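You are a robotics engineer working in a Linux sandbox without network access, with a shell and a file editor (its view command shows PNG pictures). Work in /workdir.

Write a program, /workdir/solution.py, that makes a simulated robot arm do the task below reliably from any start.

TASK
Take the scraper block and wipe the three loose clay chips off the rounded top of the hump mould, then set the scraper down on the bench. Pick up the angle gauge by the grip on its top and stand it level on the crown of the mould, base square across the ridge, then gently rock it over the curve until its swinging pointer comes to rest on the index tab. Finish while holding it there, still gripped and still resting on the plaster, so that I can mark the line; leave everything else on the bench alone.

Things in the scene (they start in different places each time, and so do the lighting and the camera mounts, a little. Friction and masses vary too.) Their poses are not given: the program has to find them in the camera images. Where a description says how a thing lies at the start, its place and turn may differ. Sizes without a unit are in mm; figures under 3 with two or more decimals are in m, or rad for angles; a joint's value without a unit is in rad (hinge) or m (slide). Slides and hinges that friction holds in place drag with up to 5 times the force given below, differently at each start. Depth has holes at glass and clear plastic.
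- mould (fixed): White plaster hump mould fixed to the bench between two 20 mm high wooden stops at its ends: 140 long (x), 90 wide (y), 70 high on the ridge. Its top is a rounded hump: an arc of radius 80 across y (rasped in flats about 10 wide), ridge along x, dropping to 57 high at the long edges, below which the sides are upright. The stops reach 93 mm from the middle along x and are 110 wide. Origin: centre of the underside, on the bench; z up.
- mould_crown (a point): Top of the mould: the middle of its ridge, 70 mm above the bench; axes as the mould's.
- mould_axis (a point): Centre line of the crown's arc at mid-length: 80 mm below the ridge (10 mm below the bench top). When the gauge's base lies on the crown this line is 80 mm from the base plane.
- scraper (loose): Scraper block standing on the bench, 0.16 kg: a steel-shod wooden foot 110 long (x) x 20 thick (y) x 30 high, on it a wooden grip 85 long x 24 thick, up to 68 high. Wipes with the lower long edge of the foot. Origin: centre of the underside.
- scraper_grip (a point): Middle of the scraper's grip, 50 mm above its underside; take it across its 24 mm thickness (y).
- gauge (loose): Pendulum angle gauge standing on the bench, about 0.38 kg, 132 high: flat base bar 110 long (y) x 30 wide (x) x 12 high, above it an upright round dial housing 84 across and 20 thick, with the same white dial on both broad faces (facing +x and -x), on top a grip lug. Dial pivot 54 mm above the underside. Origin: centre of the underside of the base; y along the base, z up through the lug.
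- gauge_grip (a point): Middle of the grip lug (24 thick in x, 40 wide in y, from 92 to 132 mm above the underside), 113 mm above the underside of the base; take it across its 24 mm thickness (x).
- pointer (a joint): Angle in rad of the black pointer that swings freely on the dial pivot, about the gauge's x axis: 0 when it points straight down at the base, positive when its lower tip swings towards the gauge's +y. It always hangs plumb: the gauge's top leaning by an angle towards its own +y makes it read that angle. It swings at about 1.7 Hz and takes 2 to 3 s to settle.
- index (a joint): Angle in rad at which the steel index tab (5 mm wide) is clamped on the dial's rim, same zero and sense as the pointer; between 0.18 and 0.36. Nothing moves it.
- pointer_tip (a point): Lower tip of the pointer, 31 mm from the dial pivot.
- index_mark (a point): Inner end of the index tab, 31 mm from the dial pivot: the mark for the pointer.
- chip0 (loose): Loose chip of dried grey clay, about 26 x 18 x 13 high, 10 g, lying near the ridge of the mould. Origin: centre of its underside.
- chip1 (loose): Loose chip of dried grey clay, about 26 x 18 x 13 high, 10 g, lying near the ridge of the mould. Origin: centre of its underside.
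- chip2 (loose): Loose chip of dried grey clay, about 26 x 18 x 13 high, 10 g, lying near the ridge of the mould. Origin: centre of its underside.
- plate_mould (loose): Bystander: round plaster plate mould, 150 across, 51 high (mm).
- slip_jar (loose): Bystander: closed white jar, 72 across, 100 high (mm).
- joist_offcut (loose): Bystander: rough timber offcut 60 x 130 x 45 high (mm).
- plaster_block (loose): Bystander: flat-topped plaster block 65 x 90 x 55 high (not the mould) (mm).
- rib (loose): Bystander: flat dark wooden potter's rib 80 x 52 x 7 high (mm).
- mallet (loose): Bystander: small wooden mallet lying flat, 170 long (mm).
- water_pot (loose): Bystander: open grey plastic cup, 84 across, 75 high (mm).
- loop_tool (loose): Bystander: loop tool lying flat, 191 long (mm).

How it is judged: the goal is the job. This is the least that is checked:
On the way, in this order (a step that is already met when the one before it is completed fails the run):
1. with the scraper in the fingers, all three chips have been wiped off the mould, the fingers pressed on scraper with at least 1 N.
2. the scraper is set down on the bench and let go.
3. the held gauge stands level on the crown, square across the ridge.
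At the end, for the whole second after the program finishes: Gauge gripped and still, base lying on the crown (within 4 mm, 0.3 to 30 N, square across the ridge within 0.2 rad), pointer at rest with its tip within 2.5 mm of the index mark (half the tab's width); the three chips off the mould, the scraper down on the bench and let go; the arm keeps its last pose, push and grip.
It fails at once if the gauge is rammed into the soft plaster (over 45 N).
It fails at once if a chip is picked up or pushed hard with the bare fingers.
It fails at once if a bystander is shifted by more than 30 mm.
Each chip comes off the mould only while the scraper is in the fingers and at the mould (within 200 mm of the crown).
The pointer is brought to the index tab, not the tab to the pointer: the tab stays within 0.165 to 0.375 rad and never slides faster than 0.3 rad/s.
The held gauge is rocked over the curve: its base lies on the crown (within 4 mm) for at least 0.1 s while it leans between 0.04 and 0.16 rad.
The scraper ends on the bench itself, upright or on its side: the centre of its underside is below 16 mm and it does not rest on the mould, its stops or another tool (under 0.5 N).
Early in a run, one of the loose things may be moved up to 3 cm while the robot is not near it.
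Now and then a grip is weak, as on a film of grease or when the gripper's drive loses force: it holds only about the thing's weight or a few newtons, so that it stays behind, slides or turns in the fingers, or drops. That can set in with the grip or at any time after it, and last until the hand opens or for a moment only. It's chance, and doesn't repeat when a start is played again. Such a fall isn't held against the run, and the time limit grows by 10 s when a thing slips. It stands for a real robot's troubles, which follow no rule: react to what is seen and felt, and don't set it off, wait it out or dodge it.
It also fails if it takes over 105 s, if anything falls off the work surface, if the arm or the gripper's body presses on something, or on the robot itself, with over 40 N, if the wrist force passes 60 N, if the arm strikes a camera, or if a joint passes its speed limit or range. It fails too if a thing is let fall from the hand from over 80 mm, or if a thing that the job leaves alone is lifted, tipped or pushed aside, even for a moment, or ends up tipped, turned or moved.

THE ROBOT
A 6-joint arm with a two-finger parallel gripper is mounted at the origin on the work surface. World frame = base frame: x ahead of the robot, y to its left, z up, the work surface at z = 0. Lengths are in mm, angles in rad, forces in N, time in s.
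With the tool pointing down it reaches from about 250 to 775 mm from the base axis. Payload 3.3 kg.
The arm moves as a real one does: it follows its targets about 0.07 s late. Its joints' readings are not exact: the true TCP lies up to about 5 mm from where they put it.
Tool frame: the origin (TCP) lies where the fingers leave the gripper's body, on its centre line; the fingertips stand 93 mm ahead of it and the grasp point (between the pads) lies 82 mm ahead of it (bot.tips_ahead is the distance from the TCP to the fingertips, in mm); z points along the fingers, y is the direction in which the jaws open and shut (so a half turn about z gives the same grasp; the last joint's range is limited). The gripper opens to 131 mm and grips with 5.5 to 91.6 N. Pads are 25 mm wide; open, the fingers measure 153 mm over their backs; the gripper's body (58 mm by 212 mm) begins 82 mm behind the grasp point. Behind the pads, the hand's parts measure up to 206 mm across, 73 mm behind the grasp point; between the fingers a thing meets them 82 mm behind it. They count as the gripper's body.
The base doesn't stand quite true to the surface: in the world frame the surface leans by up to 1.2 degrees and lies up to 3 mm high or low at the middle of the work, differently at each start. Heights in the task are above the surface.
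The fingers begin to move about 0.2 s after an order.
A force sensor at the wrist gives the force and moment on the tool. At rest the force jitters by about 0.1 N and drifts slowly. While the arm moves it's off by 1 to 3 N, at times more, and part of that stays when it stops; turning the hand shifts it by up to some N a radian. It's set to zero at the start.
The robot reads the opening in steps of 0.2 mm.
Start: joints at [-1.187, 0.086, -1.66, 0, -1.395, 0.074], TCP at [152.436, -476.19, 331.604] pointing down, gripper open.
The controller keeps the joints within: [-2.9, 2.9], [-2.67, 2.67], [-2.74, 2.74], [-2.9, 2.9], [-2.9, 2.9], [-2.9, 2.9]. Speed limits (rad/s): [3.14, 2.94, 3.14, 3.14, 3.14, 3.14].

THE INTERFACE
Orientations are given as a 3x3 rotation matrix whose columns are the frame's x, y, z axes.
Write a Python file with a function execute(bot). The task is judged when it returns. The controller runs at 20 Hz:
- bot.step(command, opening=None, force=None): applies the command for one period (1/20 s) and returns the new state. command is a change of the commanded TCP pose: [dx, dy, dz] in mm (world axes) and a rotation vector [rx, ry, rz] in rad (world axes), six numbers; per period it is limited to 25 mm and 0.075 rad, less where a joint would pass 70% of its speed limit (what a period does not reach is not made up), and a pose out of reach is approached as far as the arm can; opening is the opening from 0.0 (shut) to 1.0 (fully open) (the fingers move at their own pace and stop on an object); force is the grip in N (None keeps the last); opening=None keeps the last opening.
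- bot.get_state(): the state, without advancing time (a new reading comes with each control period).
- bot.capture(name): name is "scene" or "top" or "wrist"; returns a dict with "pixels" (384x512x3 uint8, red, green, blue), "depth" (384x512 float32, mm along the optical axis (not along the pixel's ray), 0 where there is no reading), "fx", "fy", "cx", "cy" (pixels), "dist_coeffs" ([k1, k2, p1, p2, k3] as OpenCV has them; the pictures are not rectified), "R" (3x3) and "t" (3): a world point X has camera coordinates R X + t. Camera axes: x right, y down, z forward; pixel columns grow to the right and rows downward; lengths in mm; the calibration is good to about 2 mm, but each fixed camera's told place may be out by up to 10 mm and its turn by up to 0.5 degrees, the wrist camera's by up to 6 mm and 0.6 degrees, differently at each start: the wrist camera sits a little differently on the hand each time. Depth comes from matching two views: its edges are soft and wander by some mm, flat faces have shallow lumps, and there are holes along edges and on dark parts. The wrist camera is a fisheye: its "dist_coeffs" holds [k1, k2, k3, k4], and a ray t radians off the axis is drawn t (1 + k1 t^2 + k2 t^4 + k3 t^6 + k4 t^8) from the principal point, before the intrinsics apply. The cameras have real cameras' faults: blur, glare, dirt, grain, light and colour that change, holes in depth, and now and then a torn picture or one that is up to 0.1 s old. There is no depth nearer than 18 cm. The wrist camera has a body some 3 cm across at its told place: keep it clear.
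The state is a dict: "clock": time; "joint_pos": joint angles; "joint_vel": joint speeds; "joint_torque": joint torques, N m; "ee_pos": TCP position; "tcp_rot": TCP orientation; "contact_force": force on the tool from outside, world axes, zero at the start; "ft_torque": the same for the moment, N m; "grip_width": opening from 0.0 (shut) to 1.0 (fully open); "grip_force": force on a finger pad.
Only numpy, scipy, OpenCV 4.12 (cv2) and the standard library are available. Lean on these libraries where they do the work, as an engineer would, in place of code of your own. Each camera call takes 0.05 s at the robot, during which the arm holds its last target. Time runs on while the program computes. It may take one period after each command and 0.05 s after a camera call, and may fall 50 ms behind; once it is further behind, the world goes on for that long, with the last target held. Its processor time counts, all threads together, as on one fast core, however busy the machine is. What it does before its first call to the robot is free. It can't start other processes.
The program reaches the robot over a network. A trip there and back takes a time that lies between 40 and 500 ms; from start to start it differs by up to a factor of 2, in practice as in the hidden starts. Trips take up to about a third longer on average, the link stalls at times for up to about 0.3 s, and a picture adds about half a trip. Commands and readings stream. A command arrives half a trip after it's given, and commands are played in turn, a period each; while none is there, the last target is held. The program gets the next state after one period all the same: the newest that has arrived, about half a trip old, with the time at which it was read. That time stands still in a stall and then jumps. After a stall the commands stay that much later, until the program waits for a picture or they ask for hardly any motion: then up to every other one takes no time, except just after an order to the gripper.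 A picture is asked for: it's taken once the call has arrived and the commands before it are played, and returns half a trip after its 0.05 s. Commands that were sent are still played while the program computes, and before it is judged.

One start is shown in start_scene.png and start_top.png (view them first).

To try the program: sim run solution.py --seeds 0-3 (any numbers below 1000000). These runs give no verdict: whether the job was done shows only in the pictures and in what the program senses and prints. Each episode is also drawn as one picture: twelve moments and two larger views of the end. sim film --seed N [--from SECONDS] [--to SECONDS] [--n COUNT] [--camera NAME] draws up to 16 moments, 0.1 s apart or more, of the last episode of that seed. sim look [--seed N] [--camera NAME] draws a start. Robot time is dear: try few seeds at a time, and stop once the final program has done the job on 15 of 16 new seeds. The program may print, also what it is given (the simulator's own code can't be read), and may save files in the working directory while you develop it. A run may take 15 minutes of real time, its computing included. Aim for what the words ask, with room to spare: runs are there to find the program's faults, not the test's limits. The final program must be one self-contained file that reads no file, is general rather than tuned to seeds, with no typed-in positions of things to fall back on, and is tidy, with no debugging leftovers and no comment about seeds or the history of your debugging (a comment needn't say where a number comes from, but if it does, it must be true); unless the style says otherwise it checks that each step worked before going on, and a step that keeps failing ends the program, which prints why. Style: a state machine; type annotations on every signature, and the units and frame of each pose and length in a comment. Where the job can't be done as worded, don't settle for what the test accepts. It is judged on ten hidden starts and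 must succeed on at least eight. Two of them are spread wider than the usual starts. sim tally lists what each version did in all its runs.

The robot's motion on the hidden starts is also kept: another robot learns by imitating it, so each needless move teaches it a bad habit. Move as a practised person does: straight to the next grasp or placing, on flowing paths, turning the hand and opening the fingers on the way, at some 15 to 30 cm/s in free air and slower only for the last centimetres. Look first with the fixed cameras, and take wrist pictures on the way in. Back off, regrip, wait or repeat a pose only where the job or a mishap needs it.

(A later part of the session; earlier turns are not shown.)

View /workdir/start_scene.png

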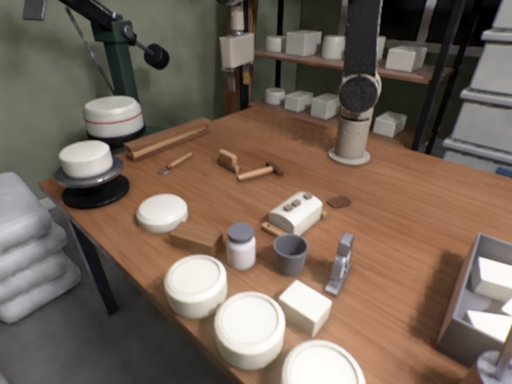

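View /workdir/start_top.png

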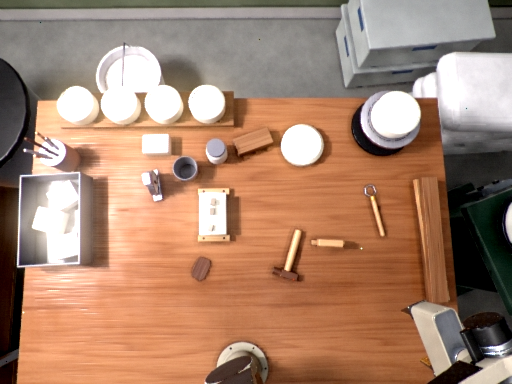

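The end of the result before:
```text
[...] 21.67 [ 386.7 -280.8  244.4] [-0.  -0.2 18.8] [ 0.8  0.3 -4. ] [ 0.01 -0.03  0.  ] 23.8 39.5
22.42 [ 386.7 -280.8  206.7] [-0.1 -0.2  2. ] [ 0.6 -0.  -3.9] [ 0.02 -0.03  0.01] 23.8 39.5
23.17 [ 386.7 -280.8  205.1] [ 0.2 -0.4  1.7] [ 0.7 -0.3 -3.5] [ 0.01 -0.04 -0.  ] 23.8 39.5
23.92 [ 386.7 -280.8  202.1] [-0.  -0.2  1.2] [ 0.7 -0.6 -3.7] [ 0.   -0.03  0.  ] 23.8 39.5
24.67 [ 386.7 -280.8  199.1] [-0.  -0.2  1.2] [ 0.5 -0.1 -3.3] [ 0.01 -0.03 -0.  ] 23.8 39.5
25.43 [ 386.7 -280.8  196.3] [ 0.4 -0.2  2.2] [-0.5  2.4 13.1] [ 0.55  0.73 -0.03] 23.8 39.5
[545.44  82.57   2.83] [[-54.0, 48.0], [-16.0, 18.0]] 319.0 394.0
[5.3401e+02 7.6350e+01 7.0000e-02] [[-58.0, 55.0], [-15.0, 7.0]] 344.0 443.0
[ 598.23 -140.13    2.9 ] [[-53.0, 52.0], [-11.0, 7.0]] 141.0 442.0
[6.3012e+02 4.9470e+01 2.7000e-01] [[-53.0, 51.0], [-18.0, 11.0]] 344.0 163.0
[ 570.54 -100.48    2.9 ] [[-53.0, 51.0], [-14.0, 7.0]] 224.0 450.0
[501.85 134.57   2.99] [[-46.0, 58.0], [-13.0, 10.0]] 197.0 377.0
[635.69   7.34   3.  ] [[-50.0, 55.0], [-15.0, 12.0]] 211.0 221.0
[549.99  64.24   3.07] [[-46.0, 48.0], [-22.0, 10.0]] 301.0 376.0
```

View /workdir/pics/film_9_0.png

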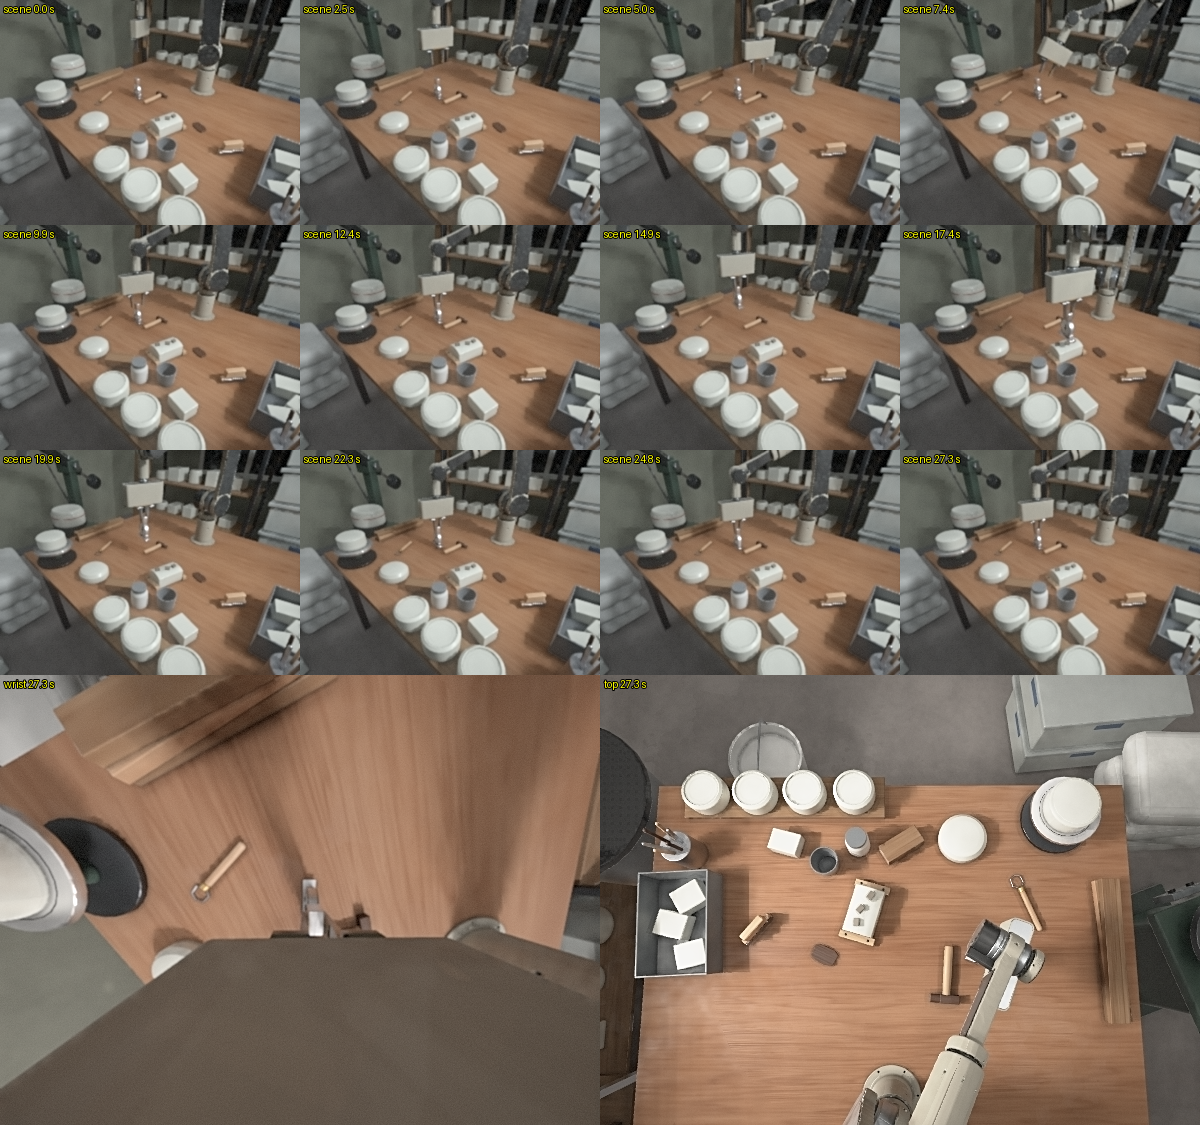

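```bash
cd /workdir; cat > solution.py <<'E'
"""Wipe the chips off the hump mould, then rock the angle gauge on its crown to the index tab.

Units: mm, rad, N, s.  Frames:
  world  the robot's base frame.
  bench  the world frame tipped so that z is normal to the bench top, which lies near z = 0.
  hand   the tool's axes, with the origin at the grasp point between the pads.
  model  a thing's own frame: origin in the middle of its underside, z up, x along its length.
         Both tools are gripped across their model y.
A Frame is a 4x4 matrix.  A Pose of the hand is [x, y, z, yaw, tilt_x, tilt_y] in the bench frame:
the grasp point, the heading of the hand's x axis, and a rotation vector away from straight down.
"""
from __future__ import annotations

from collections import Counter
from dataclasses import dataclass
from enum import Enum, auto
from itertools import product
from typing import Any, Callable, Sequence

import cv2
import numpy as np
from numpy.typing import NDArray
from scipy import ndimage
from scipy.optimize import least_squares
from scipy.spatial.transform import Rotation

Array = NDArray[np.float64]
Frame = Array
Pose = Array
Picture = dict[str, Any]

PERIOD = 0.05               # s
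GRASP_AHEAD = 82.0          # mm from the TCP to the grasp point, hand z
TIPS_AHEAD = 11.0           # mm from the grasp point to the fingertips, hand z
BODY_BEHIND = 73.0          # mm from the grasp point back to the wide parts of the hand
PAD_HALF_WIDTH = 12.5       # mm, hand x
FULL_OPENING = 131.0        # mm
GRIP_THICKNESS = 24.0       # mm, of both tools
APPROACH_OPENING = 52.0     # mm
GRIP_FORCE = 80.0           # N
WRIST_RANGE = 2.5           # rad that the hand's yaw may differ from its bearing from the base

FREE_SPEED = 280.0          # mm/s
NEAR_SPEED = 110.0          # mm/s, the last centimetres before a thing
WIPE_SPEED = 90.0           # mm/s
ACCELERATION = 700.0        # mm/s^2
TURN_LEVER = 220.0          # mm of path that a turn of 1 rad counts for
CORNER = 55.0               # mm over which the corners of a path are rounded
HEADROOM = 22.0             # mm kept above things in passing
BUMP_FORCE = 18.0           # N

CROWN_RADIUS = 80.0         # mm
CROWN_AXIS_Z = -10.0        # mm, mould model frame
WIPE_GAP = 2.0              # mm between the scraper's edge and the plaster
PIVOT_Z = 54.0              # mm, gauge model frame
INDEX_RANGE = (0.18, 0.36)  # rad
SEAT_FORCE = 8.0            # N of the gauge on the crown
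LEAN_TOLERANCE = 0.015      # rad

CELL = 5.0                            # mm, side of a height-map cell
MAP_CORNER = np.array([100., -650.])  # mm, bench xy
MAP_SHAPE = (160, 260)                # cells along bench x and y
CELL_XY = MAP_CORNER + CELL * (np.stack(np.indices(MAP_SHAPE), -1) + 0.5)  # mm, bench xy

MAX_FAILURES = 4


class Mishap(Exception):
    """A step did not work."""


class Slip(Mishap):
    """The tool in the fingers has dropped, slid or turned, or is held too weakly."""


# ---------------------------------------------------------------- geometry

def frame(position: Sequence[float] = (0, 0, 0), rotvec: Sequence[float] = (0, 0, 0)) -> Frame:
    """Frame with the given origin (mm) and rotation vector (rad)."""
    result = np.eye(4)
    result[:3, :3] = cv2.Rodrigues(np.array(rotvec, float))[0]
    result[:3, 3] = position
    return result


HALF_TURN = frame(rotvec=(0, 0, np.pi))
DOWN = frame(rotvec=(np.pi, 0, 0))


def into(target: Frame, points: Array) -> Array:
    """Points (mm) of the parent frame, expressed in the target frame."""
    return (points - target[:3, 3]) @ target[:3, :3]


def wrap(angle: float) -> float:
    return (angle + np.pi) % (2 * np.pi) - np.pi


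def heading(of: Frame) -> float:
    """Direction (rad) of a frame's x axis in its parent's xy plane."""
    return float(np.arctan2(of[1, 0], of[0, 0]))


def tipping(normal: Array) -> Array:
    """Shortest rotation vector (rad) that takes the z axis to a unit vector."""
    axis = np.array([-normal[1], normal[0], 0.0])
    sine = np.linalg.norm(axis)
    return axis * np.arctan2(sine, normal[2]) / max(sine, 1e-12)


def hand_frame(pose: Pose) -> Frame:
    """The hand frame in the bench frame."""
    return frame(pose[:3], (pose[4], pose[5], 0)) @ frame(rotvec=(0, 0, pose[3])) @ DOWN


def hand_pose(hand: Frame) -> Pose:
    """Pose of a hand frame, with the yaw unwrapped about the hand's bearing from the base."""
    tilt = tipping(-hand[:3, 2])
    bearing = np.arctan2(hand[1, 3], hand[0, 3])
    yaw = bearing + wrap(heading(frame(rotvec=-tilt) @ hand) - bearing)
    return np.r_[hand[:3, 3], yaw, tilt[:2]]


def at_height(pose: Pose, z: float) -> Pose:
    """The same pose with the grasp point at z (mm, bench frame)."""
    return np.r_[pose[:2], z, pose[3:]]


def wrist_allows(pose: Pose) -> bool:
    return abs(pose[3] - np.arctan2(pose[1], pose[0])) < WRIST_RANGE


# Signed distances (mm) from points (mm, model frame) to the things' surfaces.

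def box_distance(points: Array, centre: Sequence[float], half: Sequence[float]) -> Array:
    beyond = np.abs(points - centre) - half
    return np.linalg.norm(np.maximum(beyond, 0), axis=-1) + np.minimum(beyond.max(-1), 0)


def mould_distance(points: Array) -> Array:
    arc = np.hypot(points[..., 1], points[..., 2] - CROWN_AXIS_Z) - CROWN_RADIUS
    hump = np.maximum(box_distance(points, (0, 0, 35), (70, 45, 45)), arc)
    return np.minimum(hump, box_distance(np.abs(points), (81.5, 0, 0), (11.5, 55, 20)))


def scraper_distance(points: Array) -> Array:
    return np.minimum(box_distance(points, (0, 0, 15), (55, 10, 15)),
                      box_distance(points, (0, 0, 49), (42.5, 12, 19)))


def gauge_distance(points: Array) -> Array:
    polar = np.stack([np.hypot(points[..., 0], points[..., 2] - PIVOT_Z), points[..., 1]], -1)
    return np.minimum.reduce([box_distance(points, (0, 0, 6), (55, 15, 6)),
                              box_distance(polar, (0, 0), (42, 10.5)),
                              box_distance(points, (0, 0, 112), (20, 12, 20))])


def hand_distance(points: Array, opening: float) -> Array:
    """Distance (mm) from points (mm, hand frame) to fingers (opening in mm), body and camera."""
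    return np.minimum.reduce([box_distance(points, (0, 0, -31), (13, opening / 2 + 13, 42)),
                              box_distance(points, (0, 0, -BODY_BEHIND - 90), (30, 106, 90)),
                              box_distance(points, (76, -22, -172), (22, 22, 22))])


@dataclass(frozen=True)
class Shape:
    name: str
    distance: Callable[[Array], Array]
    grip_z: float = 0.0  # mm, height of the grip point in the model frame

    @property
    def grasp(self) -> Frame:
        """The hand frame in the model frame when the thing is gripped from above."""
        return frame((0, 0, self.grip_z)) @ DOWN


MOULD = Shape("mould", mould_distance)
SCRAPER = Shape("scraper", scraper_distance, 51.0)
GAUGE = Shape("gauge", gauge_distance, 113.0)


# ---------------------------------------------------------------- perception

@dataclass
class View:
    """A depth picture as points, turned so that the bench in it is level."""
    points: Array  # mm, bench frame
    floor: float   # mm, bench-frame z at which this picture shows the bench top
    eye: Array     # mm, the camera's place in the bench frame


class Lens:
    """Turns a camera's depth pictures into points."""

    def __init__(self, picture: Picture) -> None:
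        rows, columns = np.indices(picture["depth"].shape, dtype=float)
        drawn = np.stack([(columns - picture["cx"]) / picture["fx"],
                          (rows - picture["cy"]) / picture["fy"]], -1)
        k = np.asarray(picture["dist_coeffs"], float)
        self.fisheye = len(k) == 4
        if self.fisheye:
            angles = np.linspace(0, 1.35, 200)
            radii = angles * np.polyval([*k[::-1], 1], angles ** 2)
            radius = np.maximum(np.linalg.norm(drawn, axis=-1, keepdims=True), 1e-9)
            slopes = drawn / radius * np.tan(np.interp(radius, radii, angles, right=np.nan))
        else:
            slopes = cv2.undistortPoints(drawn.reshape(-1, 1, 2), np.eye(3), k).reshape(drawn.shape)
        self.rays = np.dstack([slopes, np.ones(rows.shape)])

    def points(self, picture: Picture) -> Array:
        """Points (mm, world frame), without those that hang in the air at depth edges."""
        depth = picture["depth"]
        valid = (depth > 0) & np.isfinite(self.rays[..., 0])
        if self.fisheye:
            kernel = np.ones((3, 3), np.uint8)
            nearest = cv2.erode(np.where(valid, depth, np.float32(1e6)), kernel)
            valid &= np.minimum(cv2.dilate(depth, kernel) - depth, depth - nearest) < 0.025 * depth
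        else:
            depth = cv2.medianBlur(depth, 3)
            valid &= depth > 0
        return (self.rays[valid] * depth[valid][:, None] - picture["t"]) @ picture["R"]


def fit_bench(points: Array, around: Array) -> tuple[Array, Array]:
    """Unit normal of the bench and its point below `around` (mm), in the frame of the points."""
    near = points[::7] - np.r_[around[:2], 0]
    near = near[(np.abs(near[:, 2]) < 40) & (np.hypot(near[:, 0], near[:, 1]) < 400)]
    if len(near) < 500:
        raise Mishap("the bench does not show in the picture")
    design = np.c_[near[:, :2], np.ones(len(near))]
    plane = np.array([0, 0, np.median(near[:, 2])])
    for band in (15, 8, 4, 3, 2.5):
        on = np.abs(design @ plane - near[:, 2]) < band
        plane = np.linalg.lstsq(design[on], near[on, 2], rcond=None)[0]
    normal = np.r_[-plane[:2], 1]
    return normal / np.linalg.norm(normal), np.r_[around[:2], plane[2]]


def levelled(points: Array, eye: Array, pivot: Array) -> View:
    """View of the points, turned about the pivot (all mm, bench frame) until the bench is level."""
    normal, foot = fit_bench(points, pivot)
    tipped = frame(pivot, tipping(normal))
    return View(into(tipped, points) + pivot, float(into(tipped, foot)[2] + pivot[2]),
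                into(tipped, eye) + pivot)


def camera_offset(points: Array, opening: float) -> Array:
    """How far (mm, hand frame) the open fingers' points (mm, hand frame) lie from the fingers."""
    near = box_distance(np.c_[points[:, 0], np.abs(points[:, 1]), points[:, 2]],
                        (0, opening / 2, 0), (22, 14, 18)) < 0
    pads = [points[near & (points[:, 1] * side > 0)] for side in (-1, 1)]
    if min(map(len, pads)) < 25:
        raise Mishap("the fingertips do not show in the wrist picture")
    across = (np.percentile(pads[0][:, 1], 75) + np.percentile(pads[1][:, 1], 25)) / 2
    both = np.vstack(pads)
    return np.array([np.percentile(both[:, 0], 96) - PAD_HALF_WIDTH, across,
                     np.percentile(pads[1][:, 2], 95) + 2.0 - TIPS_AHEAD])


def height_map(points: Array, floor: float) -> NDArray[np.float32]:
    """Height (mm above the bench) of the highest point in each cell; NaN where there is none."""
    cells = np.floor((points[:, :2] - MAP_CORNER) / CELL).astype(int)
    keep = ((cells >= 0) & (cells < MAP_SHAPE)).all(1) & (points[:, 2] - floor < 260)
    heights = np.full(MAP_SHAPE[0] * MAP_SHAPE[1], -np.inf)
    np.maximum.at(heights, cells[keep] @ (MAP_SHAPE[1], 1), points[keep, 2] - floor)
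    return np.where(np.isfinite(heights), heights.clip(0), np.nan).reshape(MAP_SHAPE).astype("f4")


def fit_shape(shape: Shape, points: Array, guess: Frame, free: Sequence[int],
              gates: Sequence[float] = (12, 5)) -> Frame:
    """Refine a model frame against points (mm), both in the bench frame.

    `free` picks from (x, y, z, rx, ry, rz), model axes through the grip point; each gate (mm) is
    a round of fitting to the points that lie that near to the surface.
    """
    grip = frame((0, 0, shape.grip_z))
    local = into(guess, points)
    local = local[box_distance(local, (0, 0, 60), (120, 80, 100)) < 0]

    def moved(values: Array) -> Frame:
        motion = np.zeros(6)
        motion[list(free)] = values
        return grip @ frame(motion[:3] - (0, 0, 0), motion[3:] / 60) @ np.linalg.inv(grip)

    def residuals(values: Array, subset: Array) -> Array:
        return shape.distance(into(moved(values), subset))

    values = np.zeros(len(free))
    for gate in gates:
        subset = local[np.abs(residuals(values, local)) < gate]
        if len(subset) < 20:
            break
        values = least_squares(residuals, values, args=(subset[::len(subset) // 900 + 1],),
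                               loss="cauchy", f_scale=gate / 4, ftol=1e-4, max_nfev=15).x
    return guess @ moved(values)


def agreement(shape: Shape, points: Array, place: Frame, noise: float) -> tuple[int, float]:
    """Number of points (mm, bench frame) on a thing, and their share of all those close to it."""
    local = into(place, points)
    distance = np.abs(shape.distance(local[box_distance(local, (0, 0, 60), (110, 70, 90)) < 0]))
    count = int((distance < noise).sum())
    return count, count / max(1, int((distance < noise + 8).sum()))


class Finder:
    """Finds a thing that rests on the bench in a given attitude, by its height map."""
    HALF = 21  # cells from the middle of a template to its edge

    def __init__(self, shape: Shape, rest: Frame, turn: float) -> None:
        """`rest`: the model frame over the bench frame's origin; `turn`: rad of yaw to search."""
        self.shape = shape
        xy = CELL * (np.stack(np.indices((2 * self.HALF + 1,) * 2), -1) - self.HALF)
        levels = np.arange(0.0, 140.0, 2.0)
        voxels = np.concatenate(np.broadcast_arrays(xy[:, :, None], levels[:, None]), -1)[..., :3]
        self.templates = []
        for yaw in np.arange(0, turn, np.pi / 18):
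            attitude = frame(rotvec=(0, 0, yaw)) @ rest
            heights = ((shape.distance(into(attitude, voxels)) < 1.5) * levels).max(-1)
            mask = ndimage.binary_dilation(heights > 0, iterations=2)
            weights = (mask / mask.sum()).astype("f4")
            self.templates.append((attitude, heights.astype("f4"), weights))

    def find(self, view: View, near: Array, radius: float, noise: float) -> tuple[float, Frame]:
        """Best match within radius of `near` (mm, bench xy): its agreement and its model frame."""
        allowed = np.linalg.norm(CELL_XY - near[:2], axis=-1) < radius
        if not allowed.any():
            raise Mishap(f"the {self.shape.name} is outside the work area")
        window = ndimage.find_objects(allowed.astype(int))[0]
        padded = np.pad(height_map(view.points, view.floor), self.HALF, constant_values=np.nan)
        patch = padded[tuple(slice(s.start, s.stop + 2 * self.HALF) for s in window)]
        seen, heights = np.isfinite(patch).astype("f4"), np.nan_to_num(patch)

        def correlate(image: Array, kernel: Array) -> Array:
            return cv2.matchTemplate(image, kernel, cv2.TM_CCORR)

        candidates = []
        for attitude, model, weights in self.templates:
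            unseen_cost = 0.15 * model ** 2 + 20
            cost = (correlate(heights ** 2, weights) - 2 * correlate(heights, weights * model)
                    + correlate(seen, weights * (model ** 2 - unseen_cost))
                    + (weights * unseen_cost).sum())
            cost[~allowed[window]] = np.inf
            cell = np.unravel_index(cost.argmin(), cost.shape)
            place = frame((*CELL_XY[window][cell], view.floor)) @ attitude
            candidates.append((cost[cell], place))
        place = min(candidates, key=lambda candidate: candidate[0])[1]
        points = view.points[view.points[:, 2] > view.floor + 2 * noise]
        standing = place[2, 2] > 0.9
        place = fit_shape(self.shape, points, place, (0, 1, 5) if standing else range(6),
                          (12, 2 * noise))
        count, share = agreement(self.shape, points, place, noise)
        return (share if count > 60 else 0.0), place


def find_chips(view: View, mould: Frame) -> Array:
    """Points (mm, mould frame) of whatever lies on the top of the mould."""
    local = into(mould, view.points)
    local = local[box_distance(local, (0, 0, 72), (72, 47, 20)) < 0]
    above = mould_distance(local)
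    return local[(above > 5) & (above < 21)]


def read_index(view: View, gauge: Frame) -> tuple[Array, Array]:
    """Angles (rad, towards the model's +x) and the evidence (in sigmas) for the tab at each.

    Pointer and tab stand proud of the dial, so they show in depth whatever the light.
    """
    local, eye = into(gauge, view.points), into(gauge, view.eye)
    side = np.sign(eye[1])
    local = local[box_distance(local, (0, side * 11, 42), (34, 6, 40)) < 0]
    relief = side * local[:, 1]
    on_face = eye + (local - eye) * ((side * 12 - eye[1]) / (local[:, 1] - eye[1]))[:, None]
    u, v = on_face[:, 0], on_face[:, 2] - PIVOT_Z
    blank = (np.hypot(u, v) < 32) & (np.abs(u) > 9)
    if blank.sum() < 60:
        raise Mishap("the dial does not show in the wrist picture")
    design = np.c_[u, v, np.ones(len(u))]
    relief = relief - design @ np.linalg.lstsq(design[blank], relief[blank], rcond=None)[0]
    noise = max(relief[blank].std(), 0.2)

    def inside(margin: Array) -> Array:
        return np.clip(0.5 + margin / 1.5, 0, 1)

    def pointer_match(centre: Sequence[float]) -> float:
        du, dv = u - centre[0], v - centre[1]
        model = np.maximum.reduce([3 * inside(6 - np.hypot(du, dv)),
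                                   2 * inside(np.minimum(3 - abs(du), 9.5 - abs(dv - 9.5))),
                                   2 * inside(np.minimum(1.5 - abs(du), 15 - abs(dv + 15)))])
        return float(model @ (2 * relief - model))

    pivot = max(product(np.arange(-3, 3.1, 0.25), np.arange(-3, 3.1, 1.0)), key=pointer_match)
    u, v = u - pivot[0], v - pivot[1]
    low = (v < -29) & (v > -44) & (np.abs(u) < 24)
    u, v, relief = u[low], v[low], relief[low]
    relief = relief - np.array([np.median(relief[np.abs(v - row) < 1.2]) for row in v])
    angles = np.arange(INDEX_RANGE[0] - 0.02, INDEX_RANGE[1] + 0.021, 0.005)
    angles = np.r_[-angles[::-1], angles]
    sine, cosine = np.sin(angles)[:, None], np.cos(angles)[:, None]
    along, across = u * sine - v * cosine, u * cosine + v * sine
    tab = inside(np.minimum(2.5 - np.abs(across), 6 - np.abs(along - 37)))
    return angles, tab @ relief.clip(-3, 3) / np.sqrt((tab ** 2).sum(1) + 1) / noise


# ---------------------------------------------------------------- motion

def rounded(waypoints: Sequence[Pose], speeds: Sequence[float]) -> tuple[Array, Array]:
    """Close-set poses along the waypoints with rounded corners, and the speed (mm/s) up to each."""
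    scale = np.r_[np.ones(3), np.full(3, TURN_LEVER)]
    points, limits = [waypoints[0] * scale], []
    for waypoint, speed in zip(waypoints[1:], speeds):
        if np.linalg.norm(waypoint * scale - points[-1]) > 0.05:
            points.append(waypoint * scale)
            limits.append(speed)
    path, caps = [points[0]], [0.0]

    def extend(control: Array, end: Array, speed: float) -> None:
        start = path[-1]
        length = np.linalg.norm(control - start) + np.linalg.norm(end - control)
        if length > 1e-6:
            t = np.linspace(0, 1, int(length / 1.5) + 3)[1:, None]
            path.extend((1 - t) ** 2 * start + 2 * t * (1 - t) * control + t ** 2 * end)
            caps.extend([speed] * len(t))

    for i in range(1, len(points) - 1):
        back, ahead = points[i - 1] - points[i], points[i + 1] - points[i]
        entry, leave = (points[i] + leg * min(0.5, CORNER / np.linalg.norm(leg))
                        for leg in (back, ahead))
        extend((path[-1] + entry) / 2, entry, limits[i - 1])
        extend(points[i], leave, max(limits[i - 1:i + 1]))
    if limits:
        extend((path[-1] + points[-1]) / 2, points[-1], limits[-1])
    return np.array(path), np.array(caps)


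def trajectory(waypoints: Sequence[Pose], speeds: Sequence[float]) -> Array:
    """One pose per period, from rest to rest; `speeds` (mm/s) caps each leg."""
    path, speed = rounded(waypoints, speeds)
    if len(path) < 3:
        return np.array(waypoints[-1:])
    legs = np.diff(path, axis=0)
    length = np.linalg.norm(legs, axis=1)
    bend = np.linalg.norm(np.diff(legs / length[:, None], axis=0), axis=1) / length[1:]
    speed[1:-1] = np.minimum(speed[1:-1], np.sqrt(ACCELERATION / np.maximum(bend, 1e-9)))
    speed[-1] = 0
    for i in range(1, len(speed)):
        speed[i] = min(speed[i], np.sqrt(speed[i - 1] ** 2 + 2 * ACCELERATION * length[i - 1]))
    for i in range(len(speed) - 2, -1, -1):
        speed[i] = min(speed[i], np.sqrt(speed[i + 1] ** 2 + 2 * ACCELERATION * length[i]))
    times = np.r_[0, np.cumsum(2 * length / (speed[1:] + speed[:-1]))]
    ticks = np.linspace(0, times[-1], int(times[-1] / PERIOD) + 2)[1:]
    poses = np.stack([np.interp(ticks, times, column) for column in path.T], -1)
    poses[:, 3:] /= TURN_LEVER
    return poses


class Arm:
    """The robot, driven in the bench frame."""

    def __init__(self, bot: Any, bench: Frame) -> None:
        self.bot = bot
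        self.bench = bench  # the bench frame in the world frame
        self.state = bot.get_state()
        self.pose = hand_pose(self.measured())  # as last commanded
        self.gripping = False
        self.tare = np.zeros(3)  # N, bench axes: the wrist force when nothing is touched

    def measured(self) -> Frame:
        """The hand frame in the bench frame, as last read."""
        tcp = frame(self.state["ee_pos"])
        tcp[:3, :3] = self.state["tcp_rot"]
        return np.linalg.inv(self.bench) @ tcp @ frame((0, 0, GRASP_AHEAD))

    @property
    def force(self) -> Array:
        """Contact force (N, bench axes)."""
        return self.state["contact_force"] @ self.bench[:3, :3] - self.tare

    @property
    def opening(self) -> float:
        """Gap between the pads (mm)."""
        return self.state["grip_width"] * FULL_OPENING

    def step(self, pose: Pose, opening: float | None = None) -> None:
        """Command a pose, and an opening (mm), for one period, and watch the grip."""
        old, new = (self.bench @ hand_frame(p) @ frame((0, 0, -GRASP_AHEAD))
                    for p in (self.pose, pose))
        turn = Rotation.from_matrix(new[:3, :3] @ old[:3, :3].T).as_rotvec()
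        self.state = self.bot.step(np.r_[new[:3, 3] - old[:3, 3], turn],
                                   None if opening is None else opening / FULL_OPENING, GRIP_FORCE)
        self.pose = pose
        if self.gripping and self.opening < GRIP_THICKNESS - 8:
            self.gripping = False
            raise Slip("the fingers have shut on nothing")

    def hold(self, seconds: float) -> None:
        for _ in range(round(seconds / PERIOD)):
            self.step(self.pose)

    def rest(self) -> None:
        """Take the present reading as touching nothing, and make up for motion that was cut off."""
        self.state = self.bot.get_state()
        self.tare = self.tare + self.force
        read = hand_pose(self.measured())
        if np.abs((read - self.pose) / (4, 4, 4, 0.02, 0.02, 0.02)).max() > 1:
            self.pose = read

    def move(self, waypoints: Sequence[Pose], speeds: Sequence[float],
             opening: float | None = None) -> None:
        """Flow through the waypoints; on a bump, go back a little the way the hand came."""
        poses = trajectory([self.pose, *waypoints], speeds)
        for i, pose in enumerate(poses):
            self.step(pose, opening)
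            if np.linalg.norm(self.force) > BUMP_FORCE:
                for earlier in poses[max(0, i - 10):i][::-1]:
                    self.step(earlier)
                raise Mishap("the hand ran into something")

    def touch_down(self, travel: float, force: float) -> bool:
        """Creep down by at most travel (mm) until the force (N) is felt.

        The command never leads the last reading by much, so that a stalled link cannot ram.
        """
        lowest = self.pose[2] - travel
        for _ in range(100):
            if self.force[2] > force:
                return True
            lead = self.measured()[2, 3] - self.pose[2]
            if self.pose[2] <= lowest and lead < 1.0:
                break
            advance = float(np.clip(2.0 - lead, 0, 0.25))
            self.step(at_height(self.pose, max(lowest, self.pose[2] - advance)))
        return False

    def close(self, thickness: float) -> None:
        """Grip a thing of the given thickness (mm)."""
        for _ in range(30):
            self.step(self.pose, 0.0)
            if self.state["grip_force"] > 0.7 * GRIP_FORCE:
                break
        if abs(self.opening - thickness) > 5:
            raise Slip(f"the fingers shut to {self.opening:.0f} mm")
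        if self.state["grip_force"] < 0.5 * GRIP_FORCE:
            raise Slip("the grip is weak")
        self.gripping = True

    def release(self, opening: float) -> None:
        """Open the fingers to the given gap (mm)."""
        self.gripping = False
        for _ in range(30):
            self.step(self.pose, opening)
            if self.opening > opening - 15 and self.state["grip_force"] < 1:
                return
        raise Mishap("the fingers do not open")


# ---------------------------------------------------------------- the job

class State(Enum):
    SURVEY = auto()
    FETCH_SCRAPER = auto()
    WIPE = auto()
    PARK_SCRAPER = auto()
    FETCH_GAUGE = auto()
    SEAT_GAUGE = auto()
    ROCK_GAUGE = auto()
    RECOVER = auto()
    DONE = auto()


class Job:
    """Each state's method does its step, checks it, and returns the next state."""
    arm: Arm
    wrist_lens: Lens
    wrist_offset: Array           # mm, hand frame: error of the wrist camera's told place
    wrist_mount: Frame            # the hand frame in the wrist camera's told frame
    heights: NDArray[np.float32]  # mm above the bench: height map of everything not in the hand

    def __init__(self, bot: Any) -> None:
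        self.bot = bot
        self.standing = {shape: Finder(shape, frame(), np.pi) for shape in (MOULD, SCRAPER, GAUGE)}
        self.place: dict[Shape, Frame] = {}  # model frames in the bench frame, as last seen
        self.tool = SCRAPER                  # the tool that is being worked with
        self.held = np.eye(4)                # its model frame in the hand frame
        self.floor = 0.0                     # mm, bench-frame z of the bench top near the hand
        self.index = 0.0                     # rad, the tab's angle towards the gauge's model +x
        self.sink = 0.0                      # mm that the gauge is commanded into the crown

    def run(self) -> None:
        steps = {State.SURVEY: self.survey, State.FETCH_SCRAPER: self.fetch_scraper,
                 State.WIPE: self.wipe, State.PARK_SCRAPER: self.park_scraper,
                 State.FETCH_GAUGE: self.fetch_gauge, State.SEAT_GAUGE: self.seat_gauge,
                 State.ROCK_GAUGE: self.rock_gauge, State.RECOVER: self.recover}
        failures: Counter[State] = Counter()
        state = State.SURVEY
        while state is not State.DONE:
            try:
                state = steps[state]()
            except Mishap as mishap:
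                failures[state] += 1
                print(f"{state.name}: {mishap}")
                if failures[state] >= MAX_FAILURES:
                    print(f"Giving up: {state.name} has failed {MAX_FAILURES} times.")
                    return
                if isinstance(mishap, Slip):
                    state = State.RECOVER
        print(f"Done: the gauge is held on the crown, leaning {abs(self.index):.3f} rad.")

    # ---- seeing

    def look(self) -> View:
        """Let the arm come to rest and take a wrist picture."""
        self.arm.hold(0.15)
        picture = self.bot.capture("wrist")
        self.arm.state = self.bot.get_state()
        hand = self.arm.measured()
        shift = hand[:3, :3] @ self.wrist_offset
        eye = into(self.arm.bench, -picture["t"] @ picture["R"]) - shift
        view = levelled(into(self.arm.bench, self.wrist_lens.points(picture)) - shift, eye,
                        hand[:3, 3])
        self.floor = view.floor
        return view

    def look_around(self) -> View:
        """Look while touching nothing, and bring the height map up to date."""
        view = self.look()
        self.arm.rest()
        hand = self.arm.measured()
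        points = view.points[np.linalg.norm(view.points[:, :2] - hand[:2, 3], axis=1) < 330]
        own = box_distance(into(hand, points), (0, 0, -100), (30, 80, 120)) < 0
        if self.arm.gripping:
            own |= self.tool.distance(into(hand @ self.held, points)) < 16
        fresh = height_map(points[~own], view.floor)
        self.heights = np.where(np.isfinite(fresh), fresh, self.heights)
        return view

    def locate(self, shape: Shape, view: View) -> Frame:
        """Find a standing thing again near where it was last seen."""
        share, place = self.standing[shape].find(view, self.place[shape][:2, 3], 60, 2.5)
        if share < 0.7:
            raise Mishap(f"the {shape.name} is not standing where it was")
        if place[:3, 0] @ self.place[shape][:3, 0] < 0:
            place = place @ HALF_TURN
        self.place[shape] = place
        return place

    def refine_mould(self, view: View) -> Frame:
        """Fit the fixed mould afresh, so that it is known relative to the hand where it is now."""
        guess = self.place[MOULD].copy()
        guess[2, 3] = view.floor
        points = view.points[view.points[:, 2] > view.floor + 5]
        mould = fit_shape(MOULD, points, guess, (0, 1, 5), (20, 8, 4))
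        mould = fit_shape(MOULD, points, mould, (0, 1, 2, 5), (3,))
        if agreement(MOULD, points, mould, 2.5)[0] < 800:
            raise Mishap("the mould does not show in the wrist picture")
        self.place[MOULD] = mould
        return mould

    def check_held(self, view: View) -> None:
        """Measure how the tool sits in the fingers."""
        hand = self.arm.measured()
        points = view.points[view.points[:, 2] > view.floor + 6]
        points = points[(mould_distance(into(self.place[MOULD], points)) > 4)
                        & (box_distance(into(hand, points), (0, 0, 0), (15, 30, 15)) > 0)]
        free = (0, 1, 2, 4) if self.tool is GAUGE else (0, 1, 2)
        place = fit_shape(self.tool, points, hand @ self.held, free, (14, 6, 3))
        count, share = agreement(self.tool, points, place, 2.0)
        self.held = np.linalg.inv(hand) @ place
        moved = self.held @ self.tool.grasp
        if count < 40 or share < 0.7 or np.linalg.norm(moved[:3, 3]) > 8 or moved[0, 0] < 0.99:
            raise Slip(f"the {self.tool.name} has shifted in the fingers")

    def obstacles(self, near: Array, radius: float) -> Array:
        """Tops (mm, bench frame) of the things within radius of `near` (mm, bench xy)."""
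        cells = (self.heights > 4.5) & (np.linalg.norm(CELL_XY - near[:2], axis=-1) < radius)
        return np.c_[CELL_XY[cells], self.heights[cells] + self.floor]

    def hand_clearance(self, pose: Pose) -> float:
        """Least distance (mm) from the hand at a pose to anything on the bench."""
        points = into(hand_frame(pose), self.obstacles(pose, 330))
        return float(hand_distance(points, APPROACH_OPENING).min(initial=100))

    # ---- moving

    def carrying(self, place: Frame) -> Pose:
        """Pose of the hand that puts the held tool's model frame at `place` (bench frame)."""
        return hand_pose(place @ np.linalg.inv(self.held))

    def nearer_turn(self, place: Frame, hand_in_model: Frame) -> Frame:
        """Of a model frame and its half turn, the one that the hand turns less to get to."""
        def effort(option: Frame) -> float:
            pose = hand_pose(option @ hand_in_model)
            return abs(pose[3] - self.arm.pose[3]) + 10 * (not wrist_allows(pose))
        return min((place, place @ HALF_TURN), key=effort)

    def travel(self, goal: Pose, drop_in: float = 0.0, opening: float | None = None) -> None:
        """Go over whatever is in the way to the goal, the last drop_in (mm) straight down."""
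        start = self.arm.pose
        middle = (start + goal) / 2
        route = [start[:2], middle[:2] * max(1, 350 / np.linalg.norm(middle[:2])), goal[:2]]
        samples = np.vstack([np.linspace(a, b, 15) for a, b in zip(route, route[1:])])
        tops = self.obstacles(middle, np.linalg.norm(goal[:2] - middle[:2]) + 200)
        aside = np.linalg.norm(tops[:, None, :2] - samples, axis=-1).min(1)
        hang, spread = (self.tool.grip_z, 75) if self.arm.gripping else (TIPS_AHEAD, 55)
        clear = HEADROOM + max(tops[aside < spread, 2].max(initial=self.floor) + hang,
                               tops[aside < 130, 2].max(initial=self.floor) - BODY_BEHIND)
        if self.arm.gripping and start[2] < self.floor + hang + 10:
            clear = max(clear, start[2] + 60)
        first = at_height(start, max(start[2], clear))
        last = at_height(goal, max(goal[2] + drop_in, clear))
        between = np.r_[route[1], ((first + last) / 2)[2:]]
        final_speed = NEAR_SPEED if drop_in else FREE_SPEED
        self.arm.move([first, between, last, goal], [FREE_SPEED] * 3 + [final_speed], opening)

    def grip(self, shape: Shape) -> None:
        """Close the fingers on the tool that stands between them."""
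        self.tool = shape
        self.held = np.linalg.inv(shape.grasp)
        self.arm.close(GRIP_THICKNESS)
        self.forget(shape)

    def forget(self, shape: Shape) -> None:
        """Take a tool off the height map."""
        tops = np.dstack([CELL_XY, self.heights + self.floor])
        local = into(self.place[shape], tops)
        self.heights[box_distance(local[..., :2], (0, 0), (55, 15)) < 9] = 0

    def free_spot(self, towards: Array) -> Frame:
        """A clear place (bench frame) for the held tool, on the way to `towards` (mm, bench xy)."""
        here = self.arm.pose
        room = CELL * ndimage.distance_transform_edt(self.heights < 4.5)
        reach = np.linalg.norm(CELL_XY, axis=-1)
        onward = np.linalg.norm(CELL_XY - towards[:2], axis=-1)
        detour = 1.1 * np.linalg.norm(CELL_XY - here[:2], axis=-1) + onward
        usable = ((reach > 330) & (reach < 680) & (np.abs(CELL_XY[..., 1]) < 430) & (room > 50)
                  & (np.linalg.norm(CELL_XY - self.place[GAUGE][:2, 3], axis=-1)
                     > (150 if self.tool is SCRAPER else 0)))
        along = np.array([np.cos(here[3]), np.sin(here[3])]) * 45 / CELL
        for end in (along, -along):
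            usable &= ndimage.shift(room, end, order=0) > 40
        spots = CELL_XY[usable][np.argsort(detour[usable])]
        for spot in spots[::3]:
            place = frame((*spot, self.floor), (0, 0, here[3]))
            pose = self.carrying(place)
            if wrist_allows(pose) and self.hand_clearance(pose) > 20:
                return place
        raise Mishap(f"there is no room on the bench for the {self.tool.name}")

    def set_down(self, place: Frame) -> bool:
        """Stand the held tool at a place (bench frame) and let go; True if the bench was felt."""
        pose = self.carrying(place)
        self.travel(at_height(pose, pose[2] + 2.5), drop_in=40)
        felt = self.arm.touch_down(7, 3.5)
        self.arm.release(APPROACH_OPENING)
        self.place[self.tool] = place
        footprint = box_distance(into(place, np.dstack([CELL_XY, self.heights]))[..., :2],
                                 (0, 0), (55, 15)) < 0
        self.heights[footprint] = self.tool.grip_z + 19
        return felt

    # ---- states

    def survey(self) -> State:
        """Find the bench, the mould and the tools from above, and the fingers from the wrist."""
        top, wrist = self.bot.capture("top"), self.bot.capture("wrist")
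        self.wrist_lens = Lens(wrist)
        overhead, close_by = Lens(top).points(top), self.wrist_lens.points(wrist)
        middle = np.array([480.0, 0.0, 0.0])  # mm, world frame: middle of the arm's work area
        normal = fit_bench(overhead, middle)[0] + fit_bench(close_by, middle * 0.7 - (0, 250, 0))[0]
        self.arm = Arm(self.bot, frame(middle, tipping(normal / np.linalg.norm(normal)))
                       @ frame(-middle))
        self.wrist_offset = camera_offset(into(self.arm.bench @ self.arm.measured(), close_by),
                                          self.arm.opening)
        view = levelled(into(self.arm.bench, overhead), -top["t"] @ top["R"], middle)
        for shape, finder in self.standing.items():
            share, self.place[shape] = finder.find(view, middle, 480, 6.0)
            if share < 0.6:
                raise Mishap(f"the {shape.name} does not show in the top picture")
            self.place[shape][2, 3] = 0
        heights = np.nan_to_num(height_map(view.points, view.floor))
        self.heights = np.where(heights > 15, heights, ndimage.median_filter(heights, 3) - 1.5)
        return State.FETCH_SCRAPER

    def fetch_scraper(self) -> State:
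        scraper = self.place[SCRAPER]
        if scraper[:2, 0] @ scraper[:2, 3] < 0:
            scraper = self.place[SCRAPER] = scraper @ HALF_TURN
        grasp = hand_pose(scraper @ SCRAPER.grasp)
        self.travel(at_height(grasp, grasp[2] + 75), opening=APPROACH_OPENING)
        grasp = hand_pose(self.locate(SCRAPER, self.look_around()) @ SCRAPER.grasp)
        self.arm.move([at_height(grasp, grasp[2] + 58), grasp], [FREE_SPEED, NEAR_SPEED])
        self.grip(SCRAPER)
        return State.WIPE

    def stroke(self, side: float, x: float, start: float) -> list[Pose]:
        """Hand poses that take the scraper's leading edge over the arc and off one long side.

        `side` is the sign of the mould's y to wipe towards, `x` (mm) the place along the ridge
        and `start` (mm, towards that side) where the edge begins.  Past the ridge the scraper
        leans forward, so that its heel does not hold the edge off the plaster.
        """
        poses = []
        for edge in np.linspace(start, 56, 16):
            lean = 0.55 * np.arcsin(np.clip(edge, 0, 42) / CROWN_RADIUS)
            back = np.linspace(0, 20, 11)
            under = np.clip(edge - back * np.cos(lean), -45, 45)
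            z = (np.sqrt(CROWN_RADIUS ** 2 - under ** 2) - back * np.sin(lean)).max()
            poses.append(self.carrying(
                self.place[MOULD]
                @ frame((x, side * edge, z + CROWN_AXIS_Z + WIPE_GAP), (-side * lean, 0, 0))
                @ frame((0, -side * 10, 0))))
        return poses

    def wiping_side(self) -> float:
        """Sign of the mould's y on which the chips can fall clear, by choice away from the hand."""
        mould = self.place[MOULD]
        tops = into(mould, self.obstacles(mould[:2, 3], 260))
        tops = tops[mould_distance(tops) > 22]

        def merit(side: float) -> float:
            room = box_distance(tops[:, :2], (0, side * 55), (60, 10)).min(initial=70)
            clearance = self.hand_clearance(self.stroke(side, 0, 0)[-1])
            onward = into(mould, self.arm.pose[:3])[1] * side < 0
            return min(room, 70) + 4 * min(clearance, 15) + 10 * onward
        return max((-1.0, 1.0), key=merit)

    def wipe(self) -> State:
        self.place[MOULD] = self.nearer_turn(self.place[MOULD], SCRAPER.grasp)
        side = self.wiping_side()
        self.travel(self.carrying(self.place[MOULD] @ frame((0, -side * 55, 108))))
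        view = self.look_around()
        chips = find_chips(view, self.refine_mould(view))
        self.check_held(view)
        if len(chips) > 15:
            low, high = np.percentile(chips[:, 0], (1, 99))
            x = (low + high) / 2 if high - low < 128 else low + 52
            start = min(-42.0, np.percentile(side * chips[:, 1], 1) - 8)
            poses = self.stroke(side, float(np.clip(x, -25, 25)), start)
            end = self.carrying(self.place[MOULD] @ frame((0, side * 62, 108)))
            self.arm.move([at_height(poses[0], poses[0][2] + 12), *poses,
                           at_height(poses[-1], poses[-1][2] + 12), end],
                          [FREE_SPEED] + [WIPE_SPEED] * (len(poses) + 1) + [FREE_SPEED])
            view = self.look_around()
            chips = find_chips(view, self.refine_mould(view))
            self.check_held(view)
        if len(chips) > 15:
            raise Mishap("clay is left on the mould")
        return State.PARK_SCRAPER

    def park_scraper(self) -> State:
        if not self.set_down(self.free_spot(self.place[GAUGE][:2, 3])):
            raise Slip("the scraper was let go without feeling the bench")
        return State.FETCH_GAUGE

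    def dial_viewpoint(self) -> Pose:
        """The nearest clear pose, turned for the grasp, from which the camera sees a dial."""
        gauge = self.place[GAUGE]
        options = []
        for side, (away, z, lean) in product((-1, 1), ((105, 120, 0.45), (120, 150, 0.45),
                                                       (90, 165, 0.6))):
            pose = hand_pose(gauge @ frame((-45, side * away, z), (-side * lean, 0, 0)) @ DOWN)
            sight = np.linspace((0, side * 40, 50), (30, side * 190, 280), 12)
            tops = into(gauge, self.obstacles(gauge[:2, 3], 200))
            hidden = ((np.linalg.norm(tops[:, None, :2] - sight[:, :2], axis=-1) < 14)
                      & (tops[:, None, 2] > sight[:, 2])).any()
            tcp = (hand_frame(pose) @ frame((0, 0, -GRASP_AHEAD)))[:2, 3]
            unfit = self.hand_clearance(pose) < 25 or not 290 < np.linalg.norm(tcp) < 720
            options.append((np.linalg.norm(pose[:2] - self.arm.pose[:2]) + 3 * z
                            + 500 * hidden + 1000 * unfit, pose))
        return min(options, key=lambda option: option[0])[1]

    def fetch_gauge(self) -> State:
        self.tool = GAUGE
        self.place[GAUGE] = self.nearer_turn(self.place[GAUGE], GAUGE.grasp)
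        self.travel(self.dial_viewpoint(), opening=APPROACH_OPENING)
        view = self.look_around()
        gauge = self.locate(GAUGE, view)
        angles, evidence = read_index(view, gauge)
        best = angles[evidence.argmax()]
        if evidence.max() < max(5, 2 * evidence[angles * best < 0].max()):
            raise Mishap("the index tab cannot be made out")
        self.index = float(np.sign(best) * np.clip(abs(best), *INDEX_RANGE))
        grasp = hand_pose(gauge @ GAUGE.grasp)
        above = at_height(grasp, grasp[2] + 62)
        rise = at_height(0.6 * self.arm.pose + 0.4 * grasp, max(above[2], self.arm.pose[2]))
        self.arm.move([rise, above, grasp], [FREE_SPEED, FREE_SPEED, NEAR_SPEED])
        self.grip(GAUGE)
        return State.SEAT_GAUGE

    def on_crown(self, lean: float, sink: float) -> Pose:
        """Hand pose with the gauge rolled by lean (rad) towards its +x and sunk in by sink (mm)."""
        across = self.nearer_turn(self.place[MOULD] @ frame(rotvec=(0, 0, np.pi / 2)), GAUGE.grasp)
        return self.carrying(across @ frame((0, 0, CROWN_AXIS_Z), (0, lean, 0))
                             @ frame((-CROWN_RADIUS * lean, 0, CROWN_RADIUS - sink)))

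    def roll(self, start: float, end: float, seconds: float) -> None:
        """Roll the gauge between two leans (rad), keeping it pressed lightly on the plaster."""
        first_sink = self.sink
        for t in np.linspace(0, 1, round(seconds / PERIOD) + 1)[1:]:
            lean = start + (end - start) * (1 - np.cos(np.pi * t)) / 2
            push = -self.arm.force @ hand_frame(self.arm.pose)[:3, 2]
            self.sink += float(np.clip(0.01 * (SEAT_FORCE - push), -0.3, 0.08))
            self.arm.step(self.on_crown(lean, self.sink))
            if self.sink > first_sink + 3:
                raise Slip("the gauge gives way in the fingers")

    def seat_gauge(self) -> State:
        self.travel(self.on_crown(0, -28))
        view = self.look_around()
        self.refine_mould(view)
        self.check_held(view)
        self.arm.move([self.on_crown(0, -2.5)], [NEAR_SPEED])
        if not self.arm.touch_down(7, 3.5):
            raise Slip("the crown was not felt")
        self.sink = self.on_crown(0, 0)[2] - self.arm.pose[2]
        self.roll(0, 0, 0.7)
        return State.ROCK_GAUGE

    def rock_gauge(self) -> State:
        self.roll(0, self.index, 2.0)
        for _ in range(3):
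            self.roll(self.index, self.index, 0.8)
            before = self.held
            self.check_held(self.look())
            along = (self.arm.measured() @ self.held)[:3, 0]
            lean = float(-np.arcsin(along[2]))
            self.held = before
            if abs(lean - self.index) < LEAN_TOLERANCE:
                return State.DONE
        raise Slip("lean is off")

    def recover(self) -> State:
        raise SystemExit


def execute(bot: Any) -> None:
    Job(bot).run()
E
cat > dev.py <<'E'
import sys,time,pickle,os,traceback,inspect
sys.path.insert(0,'/workdir')
import numpy as np
import solution as S
np.set_printoptions(precision=2,suppress=True,linewidth=200)
class Spy:
    def __init__(s,bot): s.bot=bot;s.log=[];s.pics=[];s.tips_ahead=bot.tips_ahead;s.tag=''
    def get_state(s): return s.bot.get_state()
    def step(s,c,o=None,f=None):
        st=s.bot.step(c,o,f);s.log.append((s.tag,np.array(c),o,dict(st)));return st
    def capture(s,n):
        c=s.bot.capture(n);s.pics.append((s.tag,n,dict(c),dict(s.bot.get_state()),dict(s.job.place),s.job.held.copy()));return c
def execute(bot):
    spy=Spy(bot);job=S.Job(spy);spy.job=job;clock=lambda:bot.get_state()['clock'];marks=[]
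    def wrapm(n):
        f=getattr(job,n)
        def g(*a,**k): spy.tag=n;marks.append(f'{n}@{clock():.1f}');return f(*a,**k)
        setattr(job,n,g)
    for n in [s.name.lower() for s in S.State if s.name!='DONE']: wrapm(n)
    notes=[]
    ch=job.check_held
    def ch2(*a,**k):
        try: return ch(*a,**k)
        finally:
            m=job.held@job.tool.grasp;notes.append(f'held {job.tool.name} t={clock():.1f} d={m[:3,3].round(1)} pitch={m[0,2]:.3f} agree={last[0]} lean={-np.arcsin((job.arm.measured()@job.held)[2,0]):.3f}')
    job.check_held=ch2
    last=[None];ag=S.agreement
    def ag2(*a):
        r=ag(*a);last[0]=(r[0],round(r[1],2));return r
    S.agreement=ag2
    ri=S.read_index
    def ri2(v,g):
        a,e=ri(v,g);b=a[e.argmax()];notes.append(f'index {b:.3f} ev {e.max():.1f} other {e[a*b<0].max():.1f} agree {last[0]} eye {S.into(g,v.eye).round()}');return a,e
    S.read_index=ri2
    fc=S.find_chips
    def fc2(v,m):
        c=fc(v,m);notes.append(f'chips {len(c)} '+(f'{c.min(0).round()} {c.max(0).round()}' if len(c) else '')+f' mould z-floor {m[2,3]-v.floor:.1f}');return c
    S.find_chips=fc2
    try: job.run()
    except SystemExit:
        spy.tag='exit';job.arm.gripping=False;job.arm.hold(1);spy.capture('wrist');spy.capture('scene')
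    except Exception: traceback.print_exc(file=sys.stdout)
    finally:
        S.agreement,S.read_index,S.find_chips=ag,ri,fc
        name=f'/workdir/data/run_{int(time.time()*100)%10**7}_{os.getpid()}.pkl'
        print(' '.join(marks),'end',round(clock(),1));print('\n'.join(notes));print('force',job.arm.force,'offset',job.wrist_offset,name[9:])
        pickle.dump(dict(log=spy.log,pics=spy.pics,bench=job.arm.bench,offset=job.wrist_offset,index=job.index,place={k.name:v for k,v in job.place.items()},heights=getattr(job,'heights',None)) | {'pics':[(a,b,c,d,{k.name:v for k,v in e.items()},h) for a,b,c,d,e,h in spy.pics]},open(name,'wb'))
E
cat > t5.py <<'E'
import pickle,glob,time,numpy as np,solution as S
from core import find,lev
np.set_printoptions(precision=2,suppress=True,linewidth=200)
class B:
    def __init__(s,d):s.d=d
    def get_state(s):return s.d['state']
    def capture(s,n):return s.d[n][0]
t=time.time();j=S.Job(None);print('init',time.time()-t)
ag=S.agreement
def a2(*a): r=ag(*a);print('  ',a[0].name,r,end='');return r
S.agreement=a2
for f in sorted(glob.glob('data/cap*')):
    d=pickle.load(open(f,'rb'));j.bot=B(d);t=time.time();j.survey();print('\n',round(time.time()-t,2),j.wrist_offset,[np.r_[p[:2,3],S.heading(p)%np.pi] for p in j.place.values()],(j.heights>4.5).sum());print('       ',[np.r_[x[:2],x[2]%np.pi] for x in find(lev(d['top'][0])[0])])
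E
python3 t5.py
```

```text
init 1.2898101806640625
   mould (1431, 0.931640625)   scraper (325, 0.9502923976608187)   gauge (243, 0.9169811320754717)
 0.19 [-3.02  1.28 -1.86] [array([546.17,  82.91,   2.83]), array([483.88, 396.74,   2.43]), array([ 392.72, -280.03,    1.19])] 8608
        [array([545.44,  82.57,   2.83]), array([483.97, 395.81,   2.43]), array([ 392.72, -280.48,    2.77])]
   mould (1315, 0.9228070175438596)   scraper (273, 0.9446366782006921)   gauge (330, 0.9593023255813954)
 0.17 [-0.1  -0.23 -3.26] [array([534.66,  76.52,   0.07]), array([422.95, 402.66,   0.9 ]), array([ 550.96, -366.83,    0.45])] 8559
        [array([534.01,  76.35,   0.07]), array([422.35, 401.94,   0.88]), array([ 549.73, -366.26,    2.03])]
   mould (1299, 0.9291845493562232)   scraper (276, 0.9517241379310345)   gauge (274, 0.9288135593220339)
 0.16 [-4.5   0.81 -0.72] [array([ 598.73, -139.26,    2.9 ]), array([ 516.51, -254.34,    2.95]), array([597.5 , 304.12,   1.58])] 8438
        [array([ 598.23, -140.13,    2.9 ]), array([ 516.28, -254.92,    2.94]), array([596.45, 301.84,   3.14])]
   mould (1281, 0.9255780346820809)   scraper (238, 0.9834710743801653)   gauge (286, 0.9470198675496688)
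 0.16 [-2.14 -4.26 -1.87] [array([629.83,  50.22,   0.27]), array([ 467.91, -254.69,    1.74]), array([596.37, 210.25,   1.72])] 8837
        [array([630.12,  49.47,   0.27]), array([ 468.33, -254.45,    1.74]), array([597.3 , 209.37,   0.13])]
   mould (1299, 0.9167254763585039)   scraper (290, 0.9731543624161074)   gauge (372, 0.96875)
 0.16 [ 1.39 -0.31  2.91] [array([ 570.24, -100.26,    2.9 ]), array([ 627.78, -317.66,    0.55]), array([624.04, 346.55,   2.7 ])] 8846
        [array([ 570.54, -100.48,    2.9 ]), array([ 628.34, -317.15,    0.54]), array([625.3 , 346.08,   1.13])]
   mould (1409, 0.9191128506196999)   scraper (259, 0.9592592592592593)   gauge (277, 0.9111842105263158)
 0.17 [-0.28 -1.81 -2.77] [array([502.78, 135.56,   2.99]), array([672.18, 237.5 ,   1.33]), array([ 409.55, -230.14,    0.93])] 8635
        [array([501.85, 134.57,   2.99]), array([670.99, 236.53,   1.33]), array([ 408.18, -230.73,    2.5 ])]
   mould (1325, 0.9259259259259259)   scraper (275, 0.9649122807017544)   gauge (283, 0.9464882943143813)
 0.16 [4.41 1.21 1.53] [array([635.85,   7.75,   3.  ]), array([583.79, 212.9 ,   1.91]), array([ 550.52, -195.19,    1.29])] 8584
        [array([635.69,   7.34,   3.  ]), array([583.54, 212.22,   1.91]), array([ 549.82, -196.64,    2.89])]
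   mould (1353, 0.9279835390946503)   scraper (281, 0.939799331103679)   gauge (313, 0.937125748502994)
 0.16 [-0.5   1.55 -3.83] [array([549.54,  64.29,   3.06]), array([598.48, 360.76,   1.63]), array([ 504.77, -309.77,    2.78])] 8621
        [array([549.99,  64.24,   3.07]), array([599.1 , 360.88,   1.63]), array([ 505.66, -308.91,    1.21])]
```

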